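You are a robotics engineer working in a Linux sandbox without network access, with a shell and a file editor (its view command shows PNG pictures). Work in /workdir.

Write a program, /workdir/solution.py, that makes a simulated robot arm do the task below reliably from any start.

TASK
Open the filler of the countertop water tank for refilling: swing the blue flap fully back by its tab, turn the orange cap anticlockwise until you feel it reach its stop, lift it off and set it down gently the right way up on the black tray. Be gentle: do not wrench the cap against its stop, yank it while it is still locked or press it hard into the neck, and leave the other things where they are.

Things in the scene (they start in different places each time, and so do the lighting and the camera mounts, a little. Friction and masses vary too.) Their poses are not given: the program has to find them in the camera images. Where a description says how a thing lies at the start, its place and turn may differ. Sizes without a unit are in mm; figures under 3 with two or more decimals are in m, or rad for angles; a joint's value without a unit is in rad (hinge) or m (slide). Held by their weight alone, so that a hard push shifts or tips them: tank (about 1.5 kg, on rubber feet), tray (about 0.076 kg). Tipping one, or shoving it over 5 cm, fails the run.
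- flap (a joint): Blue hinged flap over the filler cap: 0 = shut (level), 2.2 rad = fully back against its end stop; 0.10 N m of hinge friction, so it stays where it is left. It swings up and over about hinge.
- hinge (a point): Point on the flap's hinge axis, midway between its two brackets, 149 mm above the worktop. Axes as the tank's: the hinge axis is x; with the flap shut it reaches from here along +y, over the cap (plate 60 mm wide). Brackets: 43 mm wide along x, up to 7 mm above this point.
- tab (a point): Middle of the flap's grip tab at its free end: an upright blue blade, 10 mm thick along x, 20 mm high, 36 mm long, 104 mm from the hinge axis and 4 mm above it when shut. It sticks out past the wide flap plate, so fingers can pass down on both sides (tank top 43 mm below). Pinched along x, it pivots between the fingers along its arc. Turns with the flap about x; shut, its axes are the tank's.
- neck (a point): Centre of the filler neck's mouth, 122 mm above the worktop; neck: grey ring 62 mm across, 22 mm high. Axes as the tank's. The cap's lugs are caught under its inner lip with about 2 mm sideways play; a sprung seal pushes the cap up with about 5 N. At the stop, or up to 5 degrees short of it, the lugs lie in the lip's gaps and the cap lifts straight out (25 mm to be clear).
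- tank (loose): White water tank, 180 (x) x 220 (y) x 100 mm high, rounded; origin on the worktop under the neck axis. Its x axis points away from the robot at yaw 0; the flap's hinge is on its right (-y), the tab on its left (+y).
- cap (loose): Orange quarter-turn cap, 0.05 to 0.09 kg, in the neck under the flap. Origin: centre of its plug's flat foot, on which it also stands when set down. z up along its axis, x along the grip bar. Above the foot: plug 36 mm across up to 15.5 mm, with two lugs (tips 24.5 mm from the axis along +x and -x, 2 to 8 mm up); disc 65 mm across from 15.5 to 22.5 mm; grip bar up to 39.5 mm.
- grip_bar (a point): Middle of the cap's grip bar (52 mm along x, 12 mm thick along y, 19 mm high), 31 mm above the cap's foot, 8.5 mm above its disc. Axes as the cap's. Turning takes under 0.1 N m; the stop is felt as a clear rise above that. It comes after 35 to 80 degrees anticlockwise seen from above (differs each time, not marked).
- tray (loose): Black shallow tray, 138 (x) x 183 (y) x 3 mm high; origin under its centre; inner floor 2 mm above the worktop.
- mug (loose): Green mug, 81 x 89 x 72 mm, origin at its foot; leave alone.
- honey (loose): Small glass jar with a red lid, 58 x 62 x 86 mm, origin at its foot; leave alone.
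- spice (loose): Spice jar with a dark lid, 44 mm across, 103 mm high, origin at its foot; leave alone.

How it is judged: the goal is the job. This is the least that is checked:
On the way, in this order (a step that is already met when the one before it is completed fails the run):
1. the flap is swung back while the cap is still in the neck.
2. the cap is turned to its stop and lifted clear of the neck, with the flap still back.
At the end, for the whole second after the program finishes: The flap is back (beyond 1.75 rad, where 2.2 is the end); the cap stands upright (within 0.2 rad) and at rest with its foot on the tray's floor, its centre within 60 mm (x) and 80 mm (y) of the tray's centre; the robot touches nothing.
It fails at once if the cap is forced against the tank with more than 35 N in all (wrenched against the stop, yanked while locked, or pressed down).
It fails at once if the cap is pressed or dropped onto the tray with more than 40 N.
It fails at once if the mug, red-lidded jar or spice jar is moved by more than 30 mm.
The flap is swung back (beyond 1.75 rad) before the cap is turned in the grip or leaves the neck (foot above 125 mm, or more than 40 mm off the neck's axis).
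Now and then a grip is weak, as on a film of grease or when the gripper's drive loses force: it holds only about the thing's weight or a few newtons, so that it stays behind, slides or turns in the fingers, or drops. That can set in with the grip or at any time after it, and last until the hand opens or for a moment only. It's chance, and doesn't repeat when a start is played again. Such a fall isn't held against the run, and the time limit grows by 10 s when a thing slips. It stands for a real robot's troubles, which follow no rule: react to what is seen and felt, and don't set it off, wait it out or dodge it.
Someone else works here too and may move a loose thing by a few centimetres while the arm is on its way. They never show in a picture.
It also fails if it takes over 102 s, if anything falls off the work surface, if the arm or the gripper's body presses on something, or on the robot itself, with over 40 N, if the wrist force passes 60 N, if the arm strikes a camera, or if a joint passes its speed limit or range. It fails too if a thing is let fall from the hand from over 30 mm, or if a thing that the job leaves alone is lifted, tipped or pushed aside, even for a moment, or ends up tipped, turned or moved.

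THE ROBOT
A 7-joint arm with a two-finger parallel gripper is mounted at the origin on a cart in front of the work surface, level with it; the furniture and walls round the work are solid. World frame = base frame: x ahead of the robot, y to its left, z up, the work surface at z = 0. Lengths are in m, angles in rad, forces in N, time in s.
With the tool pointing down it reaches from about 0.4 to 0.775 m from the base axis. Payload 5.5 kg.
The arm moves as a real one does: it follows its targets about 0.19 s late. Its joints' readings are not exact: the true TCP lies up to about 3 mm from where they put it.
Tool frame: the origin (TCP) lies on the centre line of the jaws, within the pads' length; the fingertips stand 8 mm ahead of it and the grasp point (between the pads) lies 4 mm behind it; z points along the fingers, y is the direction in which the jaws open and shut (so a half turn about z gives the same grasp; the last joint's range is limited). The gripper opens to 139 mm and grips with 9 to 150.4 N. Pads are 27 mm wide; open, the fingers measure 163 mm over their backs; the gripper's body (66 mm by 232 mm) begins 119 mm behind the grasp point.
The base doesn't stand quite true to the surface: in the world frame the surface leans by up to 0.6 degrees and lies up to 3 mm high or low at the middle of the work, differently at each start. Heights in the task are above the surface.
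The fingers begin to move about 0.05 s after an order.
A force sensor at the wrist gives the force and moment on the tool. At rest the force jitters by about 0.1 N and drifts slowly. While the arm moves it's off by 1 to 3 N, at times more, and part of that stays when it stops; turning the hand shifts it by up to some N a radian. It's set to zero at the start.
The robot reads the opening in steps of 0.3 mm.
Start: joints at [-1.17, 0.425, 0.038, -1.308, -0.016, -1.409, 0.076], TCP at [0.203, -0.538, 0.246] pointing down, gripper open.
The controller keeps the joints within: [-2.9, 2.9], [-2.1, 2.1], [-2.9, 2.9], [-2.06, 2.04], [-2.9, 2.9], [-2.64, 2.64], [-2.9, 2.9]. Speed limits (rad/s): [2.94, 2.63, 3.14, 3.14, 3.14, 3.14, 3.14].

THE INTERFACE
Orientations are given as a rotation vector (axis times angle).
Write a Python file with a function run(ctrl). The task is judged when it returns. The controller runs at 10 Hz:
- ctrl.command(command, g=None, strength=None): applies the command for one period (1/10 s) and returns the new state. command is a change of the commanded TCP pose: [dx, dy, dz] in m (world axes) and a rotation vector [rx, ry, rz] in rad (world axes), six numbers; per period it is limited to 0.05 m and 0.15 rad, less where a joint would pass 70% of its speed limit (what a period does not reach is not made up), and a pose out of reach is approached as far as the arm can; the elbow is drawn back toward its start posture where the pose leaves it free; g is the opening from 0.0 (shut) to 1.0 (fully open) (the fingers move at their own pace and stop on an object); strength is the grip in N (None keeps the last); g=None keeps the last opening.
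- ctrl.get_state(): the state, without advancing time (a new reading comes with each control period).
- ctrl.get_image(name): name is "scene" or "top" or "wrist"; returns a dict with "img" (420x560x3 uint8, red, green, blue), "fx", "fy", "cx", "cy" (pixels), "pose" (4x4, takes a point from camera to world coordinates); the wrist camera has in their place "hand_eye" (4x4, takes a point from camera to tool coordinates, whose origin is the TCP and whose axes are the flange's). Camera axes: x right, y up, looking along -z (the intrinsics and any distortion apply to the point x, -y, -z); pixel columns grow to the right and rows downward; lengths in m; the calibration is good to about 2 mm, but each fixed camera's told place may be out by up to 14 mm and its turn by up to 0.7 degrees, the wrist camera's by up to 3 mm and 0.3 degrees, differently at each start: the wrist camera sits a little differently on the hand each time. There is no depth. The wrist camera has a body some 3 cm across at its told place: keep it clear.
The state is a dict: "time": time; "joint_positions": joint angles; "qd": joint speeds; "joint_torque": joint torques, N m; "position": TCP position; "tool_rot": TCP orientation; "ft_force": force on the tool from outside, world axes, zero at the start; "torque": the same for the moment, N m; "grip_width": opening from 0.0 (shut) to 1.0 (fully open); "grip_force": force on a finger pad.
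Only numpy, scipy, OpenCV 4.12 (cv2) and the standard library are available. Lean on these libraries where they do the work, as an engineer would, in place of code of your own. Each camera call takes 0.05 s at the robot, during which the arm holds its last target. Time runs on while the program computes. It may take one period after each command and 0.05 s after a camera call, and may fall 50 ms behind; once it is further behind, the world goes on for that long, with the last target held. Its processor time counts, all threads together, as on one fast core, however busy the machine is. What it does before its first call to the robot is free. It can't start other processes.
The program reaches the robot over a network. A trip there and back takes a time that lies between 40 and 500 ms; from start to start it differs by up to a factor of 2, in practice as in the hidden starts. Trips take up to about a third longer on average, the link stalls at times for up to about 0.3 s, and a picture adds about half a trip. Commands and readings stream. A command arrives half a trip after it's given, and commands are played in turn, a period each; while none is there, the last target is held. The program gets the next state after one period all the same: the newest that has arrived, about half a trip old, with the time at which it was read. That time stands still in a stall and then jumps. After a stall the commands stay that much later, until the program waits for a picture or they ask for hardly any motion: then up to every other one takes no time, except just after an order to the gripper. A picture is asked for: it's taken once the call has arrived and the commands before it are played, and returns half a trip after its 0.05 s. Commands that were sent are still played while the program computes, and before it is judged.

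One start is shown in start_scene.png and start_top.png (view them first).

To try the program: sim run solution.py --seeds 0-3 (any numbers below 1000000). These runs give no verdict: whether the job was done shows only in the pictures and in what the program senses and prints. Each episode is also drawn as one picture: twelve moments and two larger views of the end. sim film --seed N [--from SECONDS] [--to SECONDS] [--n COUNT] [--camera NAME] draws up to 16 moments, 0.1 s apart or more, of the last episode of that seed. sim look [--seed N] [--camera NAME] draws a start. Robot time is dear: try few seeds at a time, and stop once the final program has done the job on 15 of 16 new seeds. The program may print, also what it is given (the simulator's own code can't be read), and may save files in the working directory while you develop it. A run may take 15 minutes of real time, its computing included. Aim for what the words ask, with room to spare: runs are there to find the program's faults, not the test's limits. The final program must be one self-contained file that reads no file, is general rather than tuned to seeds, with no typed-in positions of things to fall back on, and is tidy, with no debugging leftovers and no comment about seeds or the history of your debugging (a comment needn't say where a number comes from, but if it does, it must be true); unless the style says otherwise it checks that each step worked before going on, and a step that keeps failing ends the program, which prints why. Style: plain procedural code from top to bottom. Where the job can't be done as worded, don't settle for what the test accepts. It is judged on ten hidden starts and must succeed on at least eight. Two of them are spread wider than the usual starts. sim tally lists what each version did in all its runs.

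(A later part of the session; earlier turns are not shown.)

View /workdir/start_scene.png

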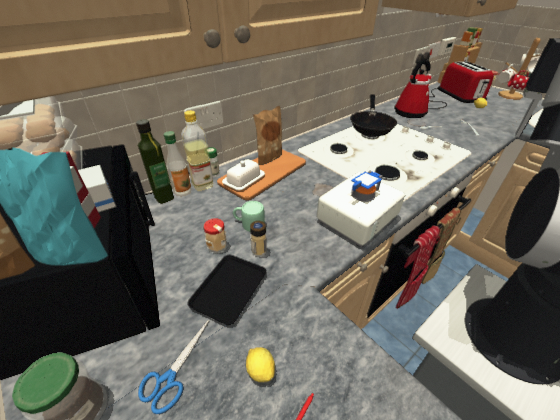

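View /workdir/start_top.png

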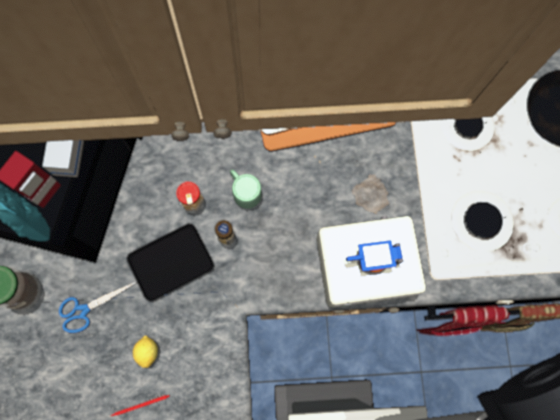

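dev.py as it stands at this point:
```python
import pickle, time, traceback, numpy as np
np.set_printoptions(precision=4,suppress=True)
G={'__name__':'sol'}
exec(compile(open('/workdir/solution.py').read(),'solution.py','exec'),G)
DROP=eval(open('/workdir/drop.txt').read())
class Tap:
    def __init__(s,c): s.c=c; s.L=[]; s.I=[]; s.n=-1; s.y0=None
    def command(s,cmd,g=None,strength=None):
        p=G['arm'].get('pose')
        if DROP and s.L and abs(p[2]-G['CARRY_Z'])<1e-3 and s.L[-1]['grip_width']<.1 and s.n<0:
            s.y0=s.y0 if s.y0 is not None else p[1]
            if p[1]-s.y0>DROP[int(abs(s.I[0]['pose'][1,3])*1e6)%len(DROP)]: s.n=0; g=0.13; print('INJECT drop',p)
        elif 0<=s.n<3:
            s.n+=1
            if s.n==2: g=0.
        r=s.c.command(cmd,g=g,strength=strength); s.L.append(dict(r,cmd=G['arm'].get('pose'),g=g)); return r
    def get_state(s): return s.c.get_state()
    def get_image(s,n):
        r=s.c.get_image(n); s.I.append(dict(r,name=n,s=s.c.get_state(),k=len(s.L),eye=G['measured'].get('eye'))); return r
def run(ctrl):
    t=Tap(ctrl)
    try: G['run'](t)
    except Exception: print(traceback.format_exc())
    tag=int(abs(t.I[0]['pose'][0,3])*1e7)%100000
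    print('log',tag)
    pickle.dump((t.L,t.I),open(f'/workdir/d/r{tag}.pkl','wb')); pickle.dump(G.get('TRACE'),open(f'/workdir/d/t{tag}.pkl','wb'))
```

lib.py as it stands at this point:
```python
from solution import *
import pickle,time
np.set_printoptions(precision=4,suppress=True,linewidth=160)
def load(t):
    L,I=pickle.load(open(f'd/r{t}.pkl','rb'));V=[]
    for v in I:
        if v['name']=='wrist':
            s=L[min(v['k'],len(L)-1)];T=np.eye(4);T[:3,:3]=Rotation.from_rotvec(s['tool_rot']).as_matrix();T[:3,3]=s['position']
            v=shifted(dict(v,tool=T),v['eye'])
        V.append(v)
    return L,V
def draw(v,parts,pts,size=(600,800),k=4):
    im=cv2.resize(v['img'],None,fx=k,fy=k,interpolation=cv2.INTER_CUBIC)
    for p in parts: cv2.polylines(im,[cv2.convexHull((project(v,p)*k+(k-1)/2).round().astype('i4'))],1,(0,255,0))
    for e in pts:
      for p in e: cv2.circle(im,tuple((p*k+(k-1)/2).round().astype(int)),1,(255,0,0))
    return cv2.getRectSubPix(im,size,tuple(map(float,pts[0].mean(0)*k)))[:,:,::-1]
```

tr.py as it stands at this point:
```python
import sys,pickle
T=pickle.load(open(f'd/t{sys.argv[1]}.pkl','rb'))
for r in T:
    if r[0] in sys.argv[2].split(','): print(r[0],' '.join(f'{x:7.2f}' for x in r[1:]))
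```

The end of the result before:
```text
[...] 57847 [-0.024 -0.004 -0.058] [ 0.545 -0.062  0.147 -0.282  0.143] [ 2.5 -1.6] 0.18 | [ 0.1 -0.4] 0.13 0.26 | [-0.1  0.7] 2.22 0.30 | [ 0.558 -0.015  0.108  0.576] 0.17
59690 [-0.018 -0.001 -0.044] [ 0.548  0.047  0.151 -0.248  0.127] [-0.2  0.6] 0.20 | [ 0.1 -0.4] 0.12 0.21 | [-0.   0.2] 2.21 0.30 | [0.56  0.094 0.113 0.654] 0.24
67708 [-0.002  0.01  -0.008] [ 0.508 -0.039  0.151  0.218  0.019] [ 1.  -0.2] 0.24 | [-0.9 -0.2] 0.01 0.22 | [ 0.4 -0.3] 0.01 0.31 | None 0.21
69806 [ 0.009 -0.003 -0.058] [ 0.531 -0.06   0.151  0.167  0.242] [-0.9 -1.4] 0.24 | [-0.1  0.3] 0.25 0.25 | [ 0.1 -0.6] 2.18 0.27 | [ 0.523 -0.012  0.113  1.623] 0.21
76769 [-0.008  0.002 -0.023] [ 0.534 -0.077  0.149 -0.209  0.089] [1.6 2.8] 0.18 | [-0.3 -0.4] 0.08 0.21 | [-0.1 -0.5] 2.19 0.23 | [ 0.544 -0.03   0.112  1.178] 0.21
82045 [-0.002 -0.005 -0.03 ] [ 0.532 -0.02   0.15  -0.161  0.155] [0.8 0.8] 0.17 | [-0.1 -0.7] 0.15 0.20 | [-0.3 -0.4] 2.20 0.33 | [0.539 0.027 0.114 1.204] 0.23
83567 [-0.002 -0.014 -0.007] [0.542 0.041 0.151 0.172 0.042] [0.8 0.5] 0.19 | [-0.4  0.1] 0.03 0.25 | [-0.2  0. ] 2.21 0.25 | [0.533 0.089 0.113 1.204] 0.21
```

```bash
cd /workdir; echo "[0.25]" > drop.txt; sim run dev.py --seeds 13 | tee out.txt; echo "[]" > drop.txt; sim run dev.py --seeds 14-19 | tee -a out.txt
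```

```text
seed 13: ran (56.69 s)
  peaks (forces smoothed over 0.04 s; joint_speed as a share of its limit): {'wrist_N': 19.38, 'joint_speed': 0.48}; upsets: ['tray was moved 32 mm at 47.0 s']
  printed:
    tray [0.541  0.4267 0.002  0.3142] 0.76
    survey 6.1 [ 0.5456 -0.014   0.1518 -0.1439  0.2648] [-0.0009 -0.0017] 0.28
    hover 8.3 [ 0.5458 -0.0134  0.1518 -0.1446  0.2585] 0.29 0.0011 0.11
    pinch 12.6 11.0 9.0 [3.9 0.4 0.7]
    swing 19.3 2.3143049065873065 0.011574981975486663
    after 22.4 [ 0.5458 -0.0143  0.1518 -0.1369  2.206 ] 0.38
    seat [0.5527 0.0353 0.1133]
    cap 22.4 [0.5522 0.0343 0.1134] 36 0.38 46.9
    cap 27.0 [0.5538 0.0348 0.1128] 36 0.6 34.7
    pinch 31.2 11.9 10.0 [ 1.1 -1.5  2.9]
    turn 40.5 78.4 True
    lift 44.5 None
    INJECT drop [ 0.5393  0.3406  0.19   -0.8057  0.    ]
    cap 50.9 [0.6389 0.2638 0.0038] 126 0.32 1.4
    cap 52.9 [0.638  0.2661 0.0038] 0 0.56 0.0
    cap 52.9 [ 0.2834  0.4971 -0.0461] 114 0.87 2.4
    cap 55.2 [0.6395 0.264  0.0038] 53 0.33 2.8
    cap 55.2 [0.5866 0.0659 0.3989] 0 5.8 0.0
    Gave up: the cap is not to be seen standing upright
    log 65655
seed 13 drawn, picture: /workdir/pics/film_20_13.png
1 run
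seed 14: ran (47.17 s)
  peaks (forces smoothed over 0.04 s; joint_speed as a share of its limit): {'wrist_N': 21.66, 'joint_speed': 0.48}
  printed:
    tray [ 0.4878  0.2704  0.002  -0.1047] 0.81
    survey 6.2 [ 0.508  -0.0396  0.1511  0.2178  0.0159] [ 0.0011 -0.0003] 0.24
    hover 8.0 [ 0.5071 -0.0397  0.1511  0.2168  0.0084] 0.22 0.0011 0.0
    pinch 12.4 9.9 9.0 [2.6 0.9 1.6]
    swing 18.6 2.2854046284967735 0.009921413121845713
    after 21.6 [ 0.5075 -0.0393  0.1511  0.2105  2.2059] 0.21
    seat [0.497  0.0096 0.1126]
    cap 21.6 [0.4972 0.0086 0.1123] 87 0.34 12.9
    cap 23.7 [0.4973 0.0076 0.1121] 87 0.56 6.7
    pinch 27.4 11.9 10.0 [ 0.6  0.1 -0.3]
    turn 32.5 48.5 True
    lift 36.1 None
    tray [ 0.4878  0.2584  0.0041 -0.1047] 0.34
    tray [ 0.4878  0.2584  0.0041 -0.1047] 0.45
    set 43.6 0.02556478460193081
    tray [ 0.4878  0.2584  0.0041 -0.1047] 0.38
    cap 45.8 [0.4877 0.2587 0.0031] 90 0.46 13.9
    Done: the flap is back and the cap stands on the tray.
    log 67708
seed 15: ran (52.92 s)
  peaks (forces smoothed over 0.04 s; joint_speed as a share of its limit): {'wrist_N': 18.04, 'joint_speed': 0.41}
  printed:
    tray [0.482  0.524  0.002  0.3665] 0.67
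    survey 5.9 [ 0.4895 -0.0349  0.1474 -0.2728  0.2144] [0.0005 0.0038] 0.28
    hover 7.8 [ 0.489  -0.0355  0.1474 -0.2714  0.2025] 0.21 0.0014 0.0
    pinch 12.3 9.9 9.0 [ 3.6 -0.8  1.4]
    swing 19.0 2.3076309336278897 0.009921413121845713
    after 21.8 [ 0.4896 -0.0345  0.1474 -0.2742  2.225 ] 0.21
    seat [0.5031 0.0136 0.1089]
    cap 21.8 [0.503  0.013  0.1098] 42 0.37 14.4
    cap 23.9 [0.5027 0.0124 0.1094] 42 0.59 14.4
    pinch 28.1 11.9 10.0 [ 0.7 -1.3  3.5]
    turn 35.7 63.6 True
    lift 39.7 None
    tray [0.485  0.515  0.0004 0.3665] 0.43
    tray [0.485  0.515  0.0004 0.3665] 0.51
    set 46.9 0.014934066419079468
    tray [0.485  0.515  0.0004 0.3665] 0.44
    cap 49.1 [0.4842 0.5067 0.0673] 92 3.6 5.5
    cap 49.1 [ 0.1915  0.5156 -0.1914] 172 3.06 1.4
    cap 51.5 [ 0.4887  0.5213 -0.0006] 90 0.39 17.7
    Done: the flap is back and the cap stands on the tray.
    log 658
seed 16: ran (49.67 s, 0.06 s of it while the program computed)
  peaks (forces smoothed over 0.04 s; joint_speed as a share of its limit): {'wrist_N': 16.48, 'joint_speed': 0.42}; upsets: ['tray was moved 20 mm at 35.6 s']
  printed:
    tray [0.467  0.4003 0.002  0.2618] 0.83
    survey 5.8 [ 0.4935 -0.1133  0.1558 -0.09    0.1049] [0.0017 0.0002] 0.22
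    hover 7.6 [ 0.493  -0.1135  0.1558 -0.0906  0.0954] 0.15 0.0011 0.0
    pinch 11.6 9.9 9.0 [1.7 0.1 0.8]
    swing 17.7 2.297821091365329 0.009921413121845713
    after 20.6 [ 0.4932 -0.113   0.1558 -0.0898  2.206 ] 0.25
    seat [ 0.4977 -0.0632  0.1173]
    cap 20.6 [ 0.4977 -0.0642  0.1174] 74 0.39 18.0
    cap 22.7 [ 0.4979 -0.0651  0.1171] 75 0.6 24.0
    pinch 26.2 11.9 10.0 [0.  0.3 2.1]
    turn 30.5 42.4 True
    lift 34.0 None
    tray [0.491  0.4123 0.0088 0.2618] 0.38
    tray [0.494  0.4093 0.0088 0.2618] 0.46
    set 43.5 0.02587592015946486
    tray [0.494  0.4093 0.0088 0.2618] 0.41
    cap 45.8 [0.4883 0.4053 0.0493] 88 2.83 5.6
    cap 45.8 [ 0.7352  0.4479 -0.0709] 82 6.71 1138.2
    cap 48.3 [0.4912 0.4135 0.0078] 90 0.18 18.2
    Done: the flap is back and the cap stands on the tray.
    log 84762
seed 17: ran (49.03 s, 0.05 s of it while the program computed)
  peaks (forces smoothed over 0.04 s; joint_speed as a share of its limit): {'wrist_N': 18.67, 'joint_speed': 0.42}
  printed:
    tray [0.4674 0.3409 0.002  0.2094] 0.72
    survey 5.8 [ 0.509  -0.073   0.1507 -0.0802  0.2299] [-0.0021  0.0003] 0.19
    hover 7.6 [ 0.5086 -0.0731  0.1507 -0.081   0.2223] 0.21 0.0008 0.0
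    pinch 11.8 9.9 9.0 [ 2.3 -0.1  0.9]
    swing 18.4 2.3212321313454907 0.009921413121845713
    after 21.5 [ 0.5089 -0.0724  0.1507 -0.0766  2.2202] 0.3
    seat [ 0.5127 -0.0226  0.1122]
    cap 21.5 [ 0.5128 -0.0237  0.1136] 64 0.32 21.7
    cap 23.7 [ 0.5133 -0.0246  0.1132] 66 0.5 83.9
    pinch 27.4 11.9 4.2 [ 1.2 -0.1  0.2]
    pinch 28.2 11.9 10.0 [ 1.6  0.1 -0.1]
    turn 33.9 52.0 True
    lift 37.5 None
    tray [0.4824 0.3349 0.0037 0.1571] 0.42
    tray [0.4824 0.3349 0.0037 0.2094] 0.54
    set 45.2 0.020156255549937545
    tray [0.4824 0.3349 0.0037 0.2094] 0.49
    cap 47.5 [0.4825 0.3377 0.0027] 90 0.46 88.4
    Done: the flap is back and the cap stands on the tray.
    log 76478
seed 18: ran (61.16 s)
  peaks (forces smoothed over 0.04 s; joint_speed as a share of its limit): {'wrist_N': 18.57, 'joint_speed': 0.4}; upsets: ['tray was moved 35 mm at 50.8 s']
  printed:
    tray [0.5693 0.4117 0.002  0.3142] 0.76
    survey 6.3 [ 0.5218 -0.0586  0.1537 -0.2508  0.0466] [ 0.0016 -0.0002] 0.25
    hover 8.3 [ 0.5211 -0.0582  0.1537 -0.2522  0.0258] 0.19 0.0024 0.06
    pinch 12.8 10.2 9.0 [ 3.8 -0.3  0.5]
    swing 19.6 2.2965006589150816 0.01047260273972603
    after 22.5 [ 0.522  -0.058   0.1537 -0.2587  2.2179] 0.22
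    seat [ 0.5348 -0.0097  0.1152]
    cap 22.5 [ 0.5342 -0.0111  0.1164] 54 0.34 40.1
    cap 24.8 [ 0.534  -0.0115  0.1159] 54 0.62 61.3
    pinch 28.9 11.9 5.1 [ 0.9 -0.2  0.1]
    pinch 29.8 12.1 3.0 [ 1.2 -0.2  0. ]
    turn 36.9 61.5 False
    cap 40.0 [ 0.5349 -0.0123  0.119 ] 106 0.56 24.5
    pinch 44.2 11.9 10.0 [ 0.4 -0.1 -0.3]
    turn 45.4 1.6 True
    lift 49.1 None
    tray [0.5963 0.4177 0.0067 0.3142] 0.44
    tray [0.5963 0.4177 0.0067 0.3142] 0.37
    set 57.4 0.02133805469475821
    tray [0.5963 0.4177 0.0067 0.3142] 0.38
    cap 59.7 [0.569  0.4095 0.0057] 90 0.5 48.2
    Done: the flap is back and the cap stands on the tray.
    log 95809
seed 19: ran (52.31 s, 0.05 s of it while the program computed)
  peaks (forces smoothed over 0.04 s; joint_speed as a share of its limit): {'wrist_N': 18.4, 'joint_speed': 0.41}
  printed:
    tray [0.497  0.4964 0.002  0.1047] 0.65
    survey 5.8 [ 0.5148 -0.1112  0.148  -0.2663  0.1637] [-0.0046  0.0062] 0.32
    survey 11.1 [ 0.5203 -0.1092  0.1486 -0.2666  0.1531] [-0.0002  0.0016] 0.21
    hover 13.0 [ 0.5201 -0.1092  0.1486 -0.2672  0.1352] 0.15 0.0019 0.06
    pinch 16.7 10.5 9.0 [ 0.6  0.3 -0.1]
    swing 22.4 2.2865002228963514 0.01047260273972603
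    after 25.0 [ 0.5202 -0.1093  0.1486 -0.2729  2.2091] 0.34
    seat [ 0.5337 -0.0612  0.1101]
    cap 25.0 [ 0.5333 -0.0618  0.1103] 51 0.35 8.6
    cap 27.4 [ 0.5336 -0.0615  0.1099] 51 0.57 11.6
    pinch 30.9 11.9 10.0 [-0.1 -0.7  2. ]
    turn 36.7 56.7 True
    lift 40.1 None
    tray [0.485  0.4784 0.0016 0.1047] 0.5
    tray [0.485  0.4784 0.0016 0.1047] 0.49
    set 48.7 0.021454282973444268
    tray [0.485  0.4784 0.0016 0.1047] 0.44
    cap 50.9 [0.4855 0.48   0.0006] 90 0.84 22.6
    Done: the flap is back and the cap stands on the tray.
    log 55849
seed 14 drawn, picture: /workdir/pics/film_26_14.png
seed 15 drawn, picture: /workdir/pics/film_26_15.png
seed 16 drawn, picture: /workdir/pics/film_26_16.png
seed 17 drawn, picture: /workdir/pics/film_26_17.png
seed 18 drawn, picture: /workdir/pics/film_26_18.png
seed 19 drawn, picture: /workdir/pics/film_26_19.png
6 run
```

```bash
cd /workdir; cat > t13.py <<'E'
from lib import *
o=[]
for t,i in ((658,8),(84762,8),(55849,-1),(65655,6)):
    L,V=load(t);v=V[i];c,m=orangeness(v)
    o.append(np.vstack([v['img'][:330,:,::-1],np.dstack([m*np.uint8(255)]*3)[:330]]))
L,V=load(55849)
o2=np.hstack([v['img'][:330,:,::-1] for v in V[1:5]])
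cv2.imwrite('m.png',np.vstack([np.hstack(o),o2]))
for v in V[1:5]:
    k=v['k'];print(v['s']['time'],[(round(s['time'],2),(s['position']-s['cmd'][:3]).round(4).tolist(),round(wrap(heading_of(s)-s['cmd'][3]),4)) for s in L[k-2:k+2]])
for a,b in ((1,2),(3,4),(1,4),(3,2)):print(fit_flap_and_eye([V[a],V[b]]))
E
python3 t13.py
```

View /workdir/m.png

```text
2.9167 [(2.63, [-0.0003, -0.0019, 0.001], np.float64(-0.0022)), (2.74, [-0.0001, -0.0015, 0.0009], np.float64(-0.0017)), (3.02, [0.0, -0.0005, 0.0005], np.float64(-0.0002)), (3.12, [0.0, -0.0003, 0.0006], np.float64(0.0001))]
5.7 [(5.42, [0.0, -0.0001, 0.0001], np.float64(0.001)), (5.52, [0.0, -0.0001, 0.0001], np.float64(0.0002)), (5.8, [-0.0, -0.0001, 0.0], np.float64(-0.0002)), (5.96, [0.0, 0.0002, 0.0], np.float64(-0.0149))]
8.3333 [(8.05, [-0.0004, -0.0005, 0.0002], np.float64(-0.0015)), (8.15, [-0.0002, -0.0002, 0.0005], np.float64(-0.0005)), (8.43, [-0.0001, 0.0, 0.0], np.float64(0.0001)), (8.53, [-0.0001, 0.0001, -0.0], np.float64(0.0002))]
11.0083 [(10.72, [0.0007, 0.0007, -0.0003], np.float64(0.0017)), (10.82, [0.0005, 0.0004, -0.0004], np.float64(0.0006)), (11.11, [0.0002, -0.0, 0.0001], np.float64(-0.0003)), (11.2, [0.0001, -0.0001, 0.0001], np.float64(-0.0003))]
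(array([ 0.5149, -0.1113,  0.1479, -0.2666,  0.1642]), array([-0.0044,  0.006 ]), np.float64(0.32301864522699475))
(array([ 0.5203, -0.1092,  0.1486, -0.2667,  0.1529]), array([-0.0001,  0.0016]), np.float64(0.21088523009970572))
(array([ 0.5199, -0.1088,  0.1483, -0.2665,  0.161 ]), array([-0.0004,  0.0021]), np.float64(0.23093924543442768))
(array([ 0.515 , -0.1116,  0.1482, -0.2667,  0.1568]), array([-0.0042,  0.0058]), np.float64(0.306425069350837))
```

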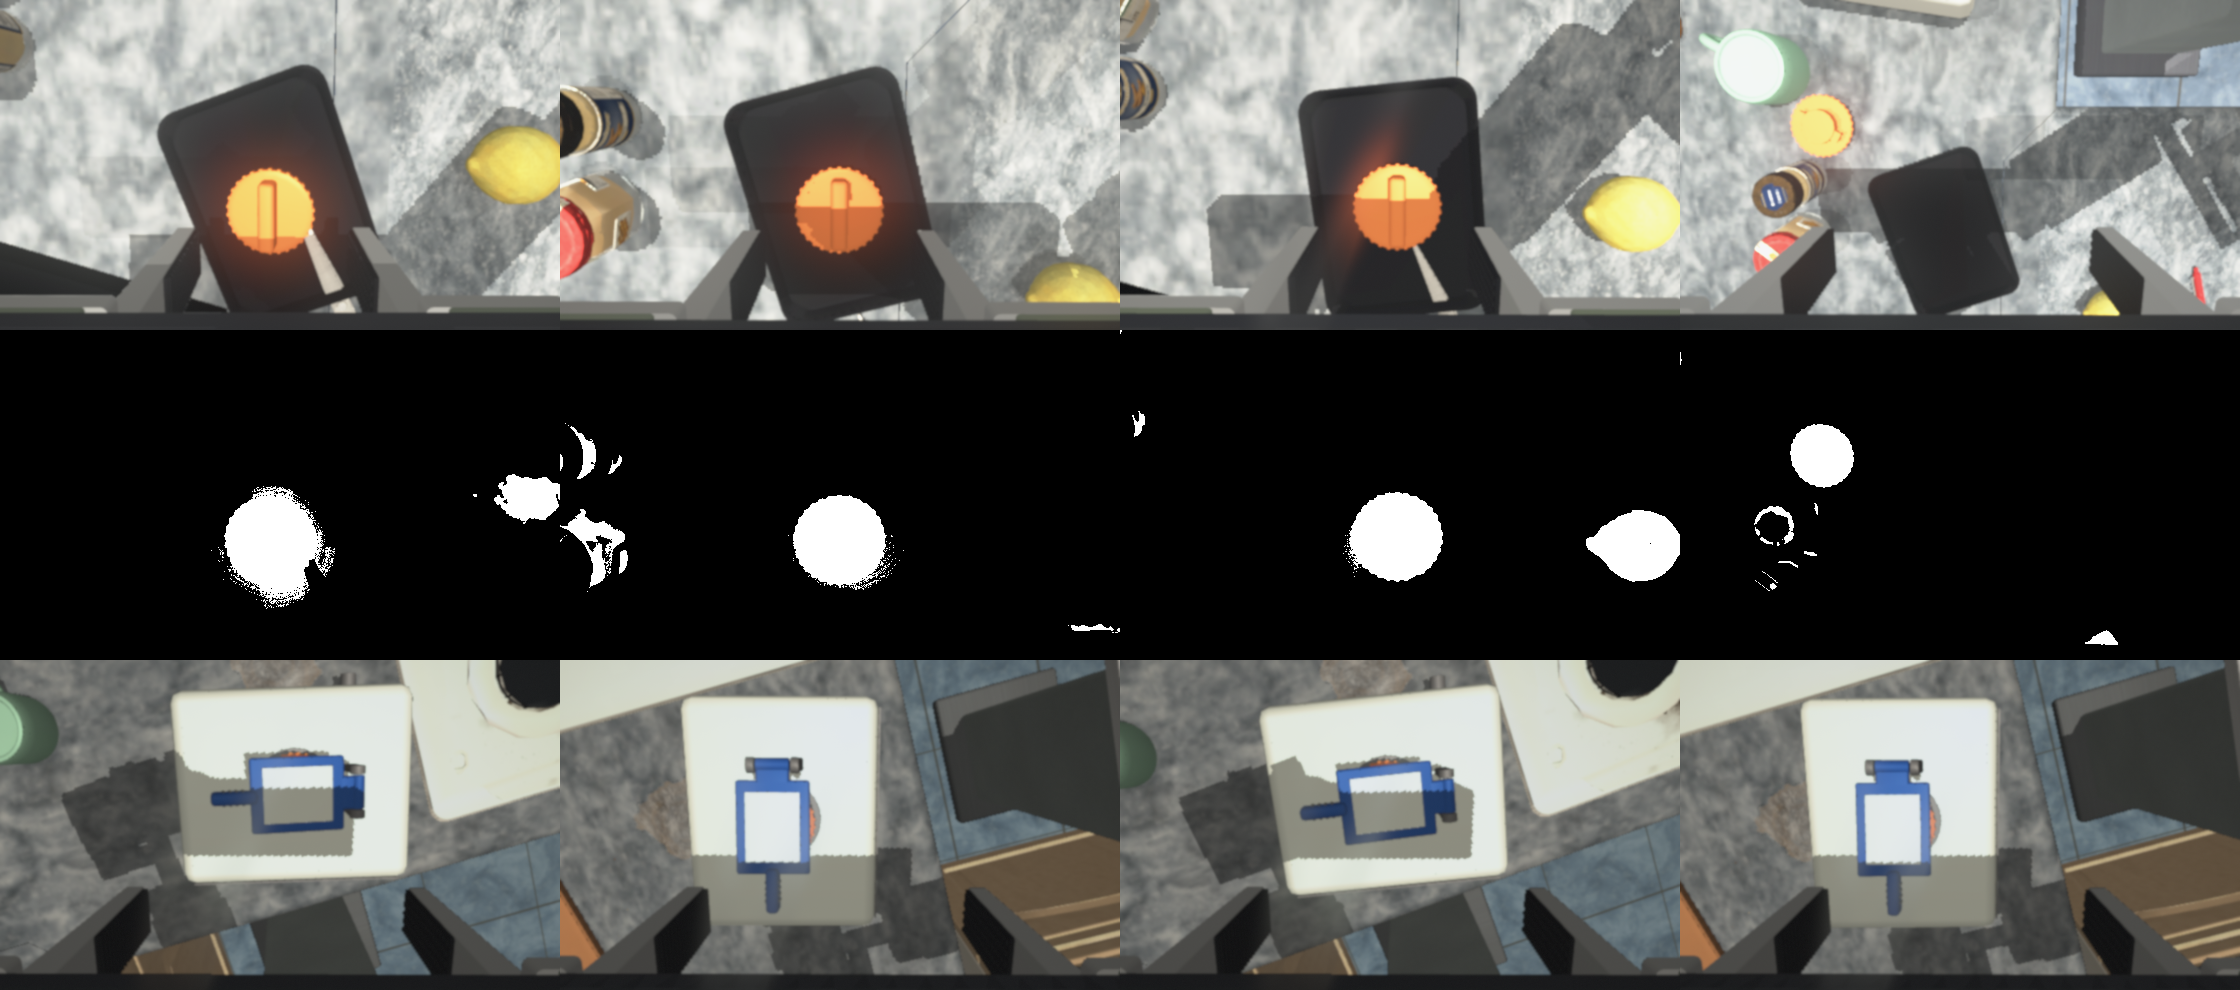

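```bash
cd /workdir; cat > t14.py <<'E'
from lib import *
import glob
L,V=load(55849)
for i in (2,4):
    v=V[i];print(v['pose'][:3,3],Rotation.from_matrix(v['tool'][:3,:3]).as_euler('ZXY'),v['hand_eye'][:3].ravel(),v['cx'],v['cy'],flap_edges(v).mean(0),len(flap_edges(v)))
for s in L[V[2]['k']-8:V[2]['k']+2]:print(s['time'],s['position'],s['joint_positions'])
for s in L[V[4]['k']-2:V[4]['k']+1]:print(s['time'],s['position'],s['joint_positions'])
a,b=V[2]['img'],V[4]['img'];cv2.imwrite('m.png',cv2.resize(np.hstack([a,b,cv2.absdiff(a,b)*3])[:,:,::-1],None,fx=1.2,fy=1.2))
for fn in sorted(glob.glob('d/r*.pkl')):
  V=load(fn[3:-4])[1];out=fn[3:-4]
  for v in (V[min(5,len(V)-1)],V[-1],V[min(8,len(V)-1)]):
    r,g,b=balanced(v);hue=(g-b)/np.maximum(r-b,1);B=blobs(orangeness(v)[1],2000,14000)
    if not B: continue
    m=min(B,key=lambda m:np.linalg.norm(pixels_of(m).mean(0)-(275,220)));inn=cv2.erode(m,disk(25))>0
    if inn.sum(): out+=f' | {np.percentile(hue[inn],[1,50]).round(2)} {np.percentile((g-b)[inn],[1]).round()}'
  print(out)
v=load(658)[1][8];r,g,b=balanced(v);print(np.c_[r[150:172,270],g[150:172,270],b[150:172,270]].round().tolist(),np.c_[r[252:275:2,270],g[252:275:2,270],b[252:275:2,270]].round().tolist())
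E
python3 t14.py; python3 tr.py 658 se | tail -5
```

View /workdir/m.png

```text
[ 0.4658 -0.1042  0.527 ] [ 1.3077 -0.0001 -3.1416] [-0.0003  0.9727  0.2321  0.0833  1.      0.0002  0.0006  0.0016  0.0005  0.2321 -0.9727 -0.2319] 280.8611410428395 202.8901118108738 [210.4677 168.2594] 248
[ 0.4652 -0.1057  0.527 ] [ 1.2982 -0.0003  3.1415] [-0.0003  0.9727  0.2321  0.0833  1.      0.0002  0.0006  0.0016  0.0005  0.2321 -0.9727 -0.2319] 280.8611410428395 202.8901118108738 [211.0093 170.5213] 250
4.825 [ 0.489  -0.0246  0.2949] [ 0.0158  0.2312  0.0117 -1.4532 -0.0028 -1.4574  1.683 ]
4.9167 [ 0.489  -0.0243  0.2949] [ 0.0237  0.2334  0.0023 -1.4509 -0.0006 -1.4576  1.7486]
5.0167 [ 0.489  -0.0241  0.2949] [ 0.0302  0.2352 -0.0054 -1.449   0.0011 -1.4577  1.8015]
5.1167 [ 0.489  -0.0239  0.2948] [ 0.0343  0.2363 -0.0102 -1.4478  0.0023 -1.4578  1.833 ]
5.2167 [ 0.489  -0.0239  0.2949] [ 0.0361  0.2367 -0.0126 -1.4472  0.0029 -1.4578  1.8475]
5.3167 [ 0.489 -0.024  0.295] [ 0.0367  0.2368 -0.0138 -1.4469  0.0032 -1.4579  1.8532]
5.4167 [ 0.489  -0.0241  0.2951] [ 0.0372  0.2369 -0.0146 -1.4467  0.0034 -1.4579  1.8552]
5.5167 [ 0.489  -0.0242  0.2951] [ 0.0376  0.237  -0.0153 -1.4465  0.0036 -1.4579  1.8559]
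5.8 [ 0.489  -0.0241  0.295 ] [ 0.0389  0.2374 -0.0168 -1.4462  0.0039 -1.4579  1.856 ]
5.9583 [ 0.489  -0.0241  0.295 ] [ 0.0392  0.2375 -0.0172 -1.4461  0.004  -1.458   1.856 ]
10.725 [ 0.4897 -0.0251  0.2947] [ 0.104   0.261  -0.1062 -1.4225  0.0281 -1.4596  1.8397]
10.825 [ 0.4895 -0.0255  0.2946] [ 0.1015  0.2602 -0.1033 -1.4236  0.0269 -1.4596  1.8412]
11.1083 [ 0.4892 -0.0258  0.2951] [ 0.0963  0.2571 -0.097  -1.4257  0.0247 -1.4597  1.8432]
49533 | [0.32 0.41] [26.] | [0.34 0.82] [51.] | [0.32 0.83] [38.]
55849 | [0.39 0.4 ] [39.] | [0.34 0.37] [50.] | [0.35 0.84] [45.]
56452 | [0.35 0.35] [29.] | [0.39 0.49] [62.] | [0.35 0.36] [35.]
57847 | [0.31 0.33] [25.] | [0.34 0.69] [47.] | [0.32 0.34] [36.]
59690 | [0.31 0.33] [24.] | [0.31 0.32] [28.] | [0.31 0.32] [28.]
65655 | [0.31 0.33] [26.]
658 | [0.32 0.34] [26.] | [0.32 0.34] [33.] | [0.2  0.73] [9.]
67708 | [0.29 0.32] [21.] | [0.34 0.74] [50.] | [0.34 0.74] [50.]
69806 | [0.28 0.32] [19.] | [0.34 0.4 ] [48.] | [0.34 0.4 ] [48.]
76478 | [0.29 0.3 ] [23.] | [0.33 0.37] [45.] | [0.33 0.37] [45.]
76769 | [0.31 0.33] [27.] | [0.29 0.56] [41.] | [0.29 0.56] [41.]
82045 | [0.34 0.36] [26.] | [0.35 0.36] [46.] | [0.35 0.36] [46.]
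83567 | [0.31 0.32] [29.] | [0.34 0.5 ] [49.] | [0.33 0.52] [43.]
84762 | [0.29 0.31] [19.] | [0.32 0.33] [33.] | [0.32 0.33] [40.]
95809 | [0.31 0.33] [24.] | [0.34 0.37] [49.] | [0.34 0.37] [48.]
[[83.0, 59.0, 55.0], [83.0, 60.0, 55.0], [85.0, 61.0, 56.0], [86.0, 61.0, 56.0], [87.0, 61.0, 56.0], [88.0, 61.0, 56.0], [89.0, 61.0, 55.0], [90.0, 61.0, 54.0], [91.0, 61.0, 54.0], [92.0, 61.0, 54.0], [93.0, 61.0, 54.0], [94.0, 62.0, 54.0], [95.0, 62.0, 54.0], [96.0, 62.0, 54.0], [98.0, 62.0, 54.0], [102.0, 64.0, 55.0], [120.0, 71.0, 56.0], [161.0, 94.0, 60.0], [218.0, 132.0, 74.0], [242.0, 169.0, 91.0], [246.0, 195.0, 105.0], [246.0, 215.0, 118.0]] [[216.0, 117.0, 68.0], [153.0, 85.0, 55.0], [96.0, 56.0, 46.0], [91.0, 54.0, 44.0], [89.0, 53.0, 44.0], [86.0, 52.0, 45.0], [84.0, 52.0, 44.0], [81.0, 51.0, 44.0], [79.0, 50.0, 43.0], [77.0, 50.0, 44.0], [74.0, 49.0, 43.0], [72.0, 48.0, 43.0]]
se   46.46   49.00    0.00    0.06    0.44    0.15   11.85    9.99
se   46.55   48.07    0.00   -0.18    0.23   -0.32   11.85    9.99
se   46.65   47.35    0.00   -0.04    0.24   -0.17   11.85    9.99
se   46.75   46.81    0.00   -0.13    0.14    0.01   11.85    9.99
se   46.86   46.39    0.00    0.14   -0.34    5.23   11.85    9.99
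```

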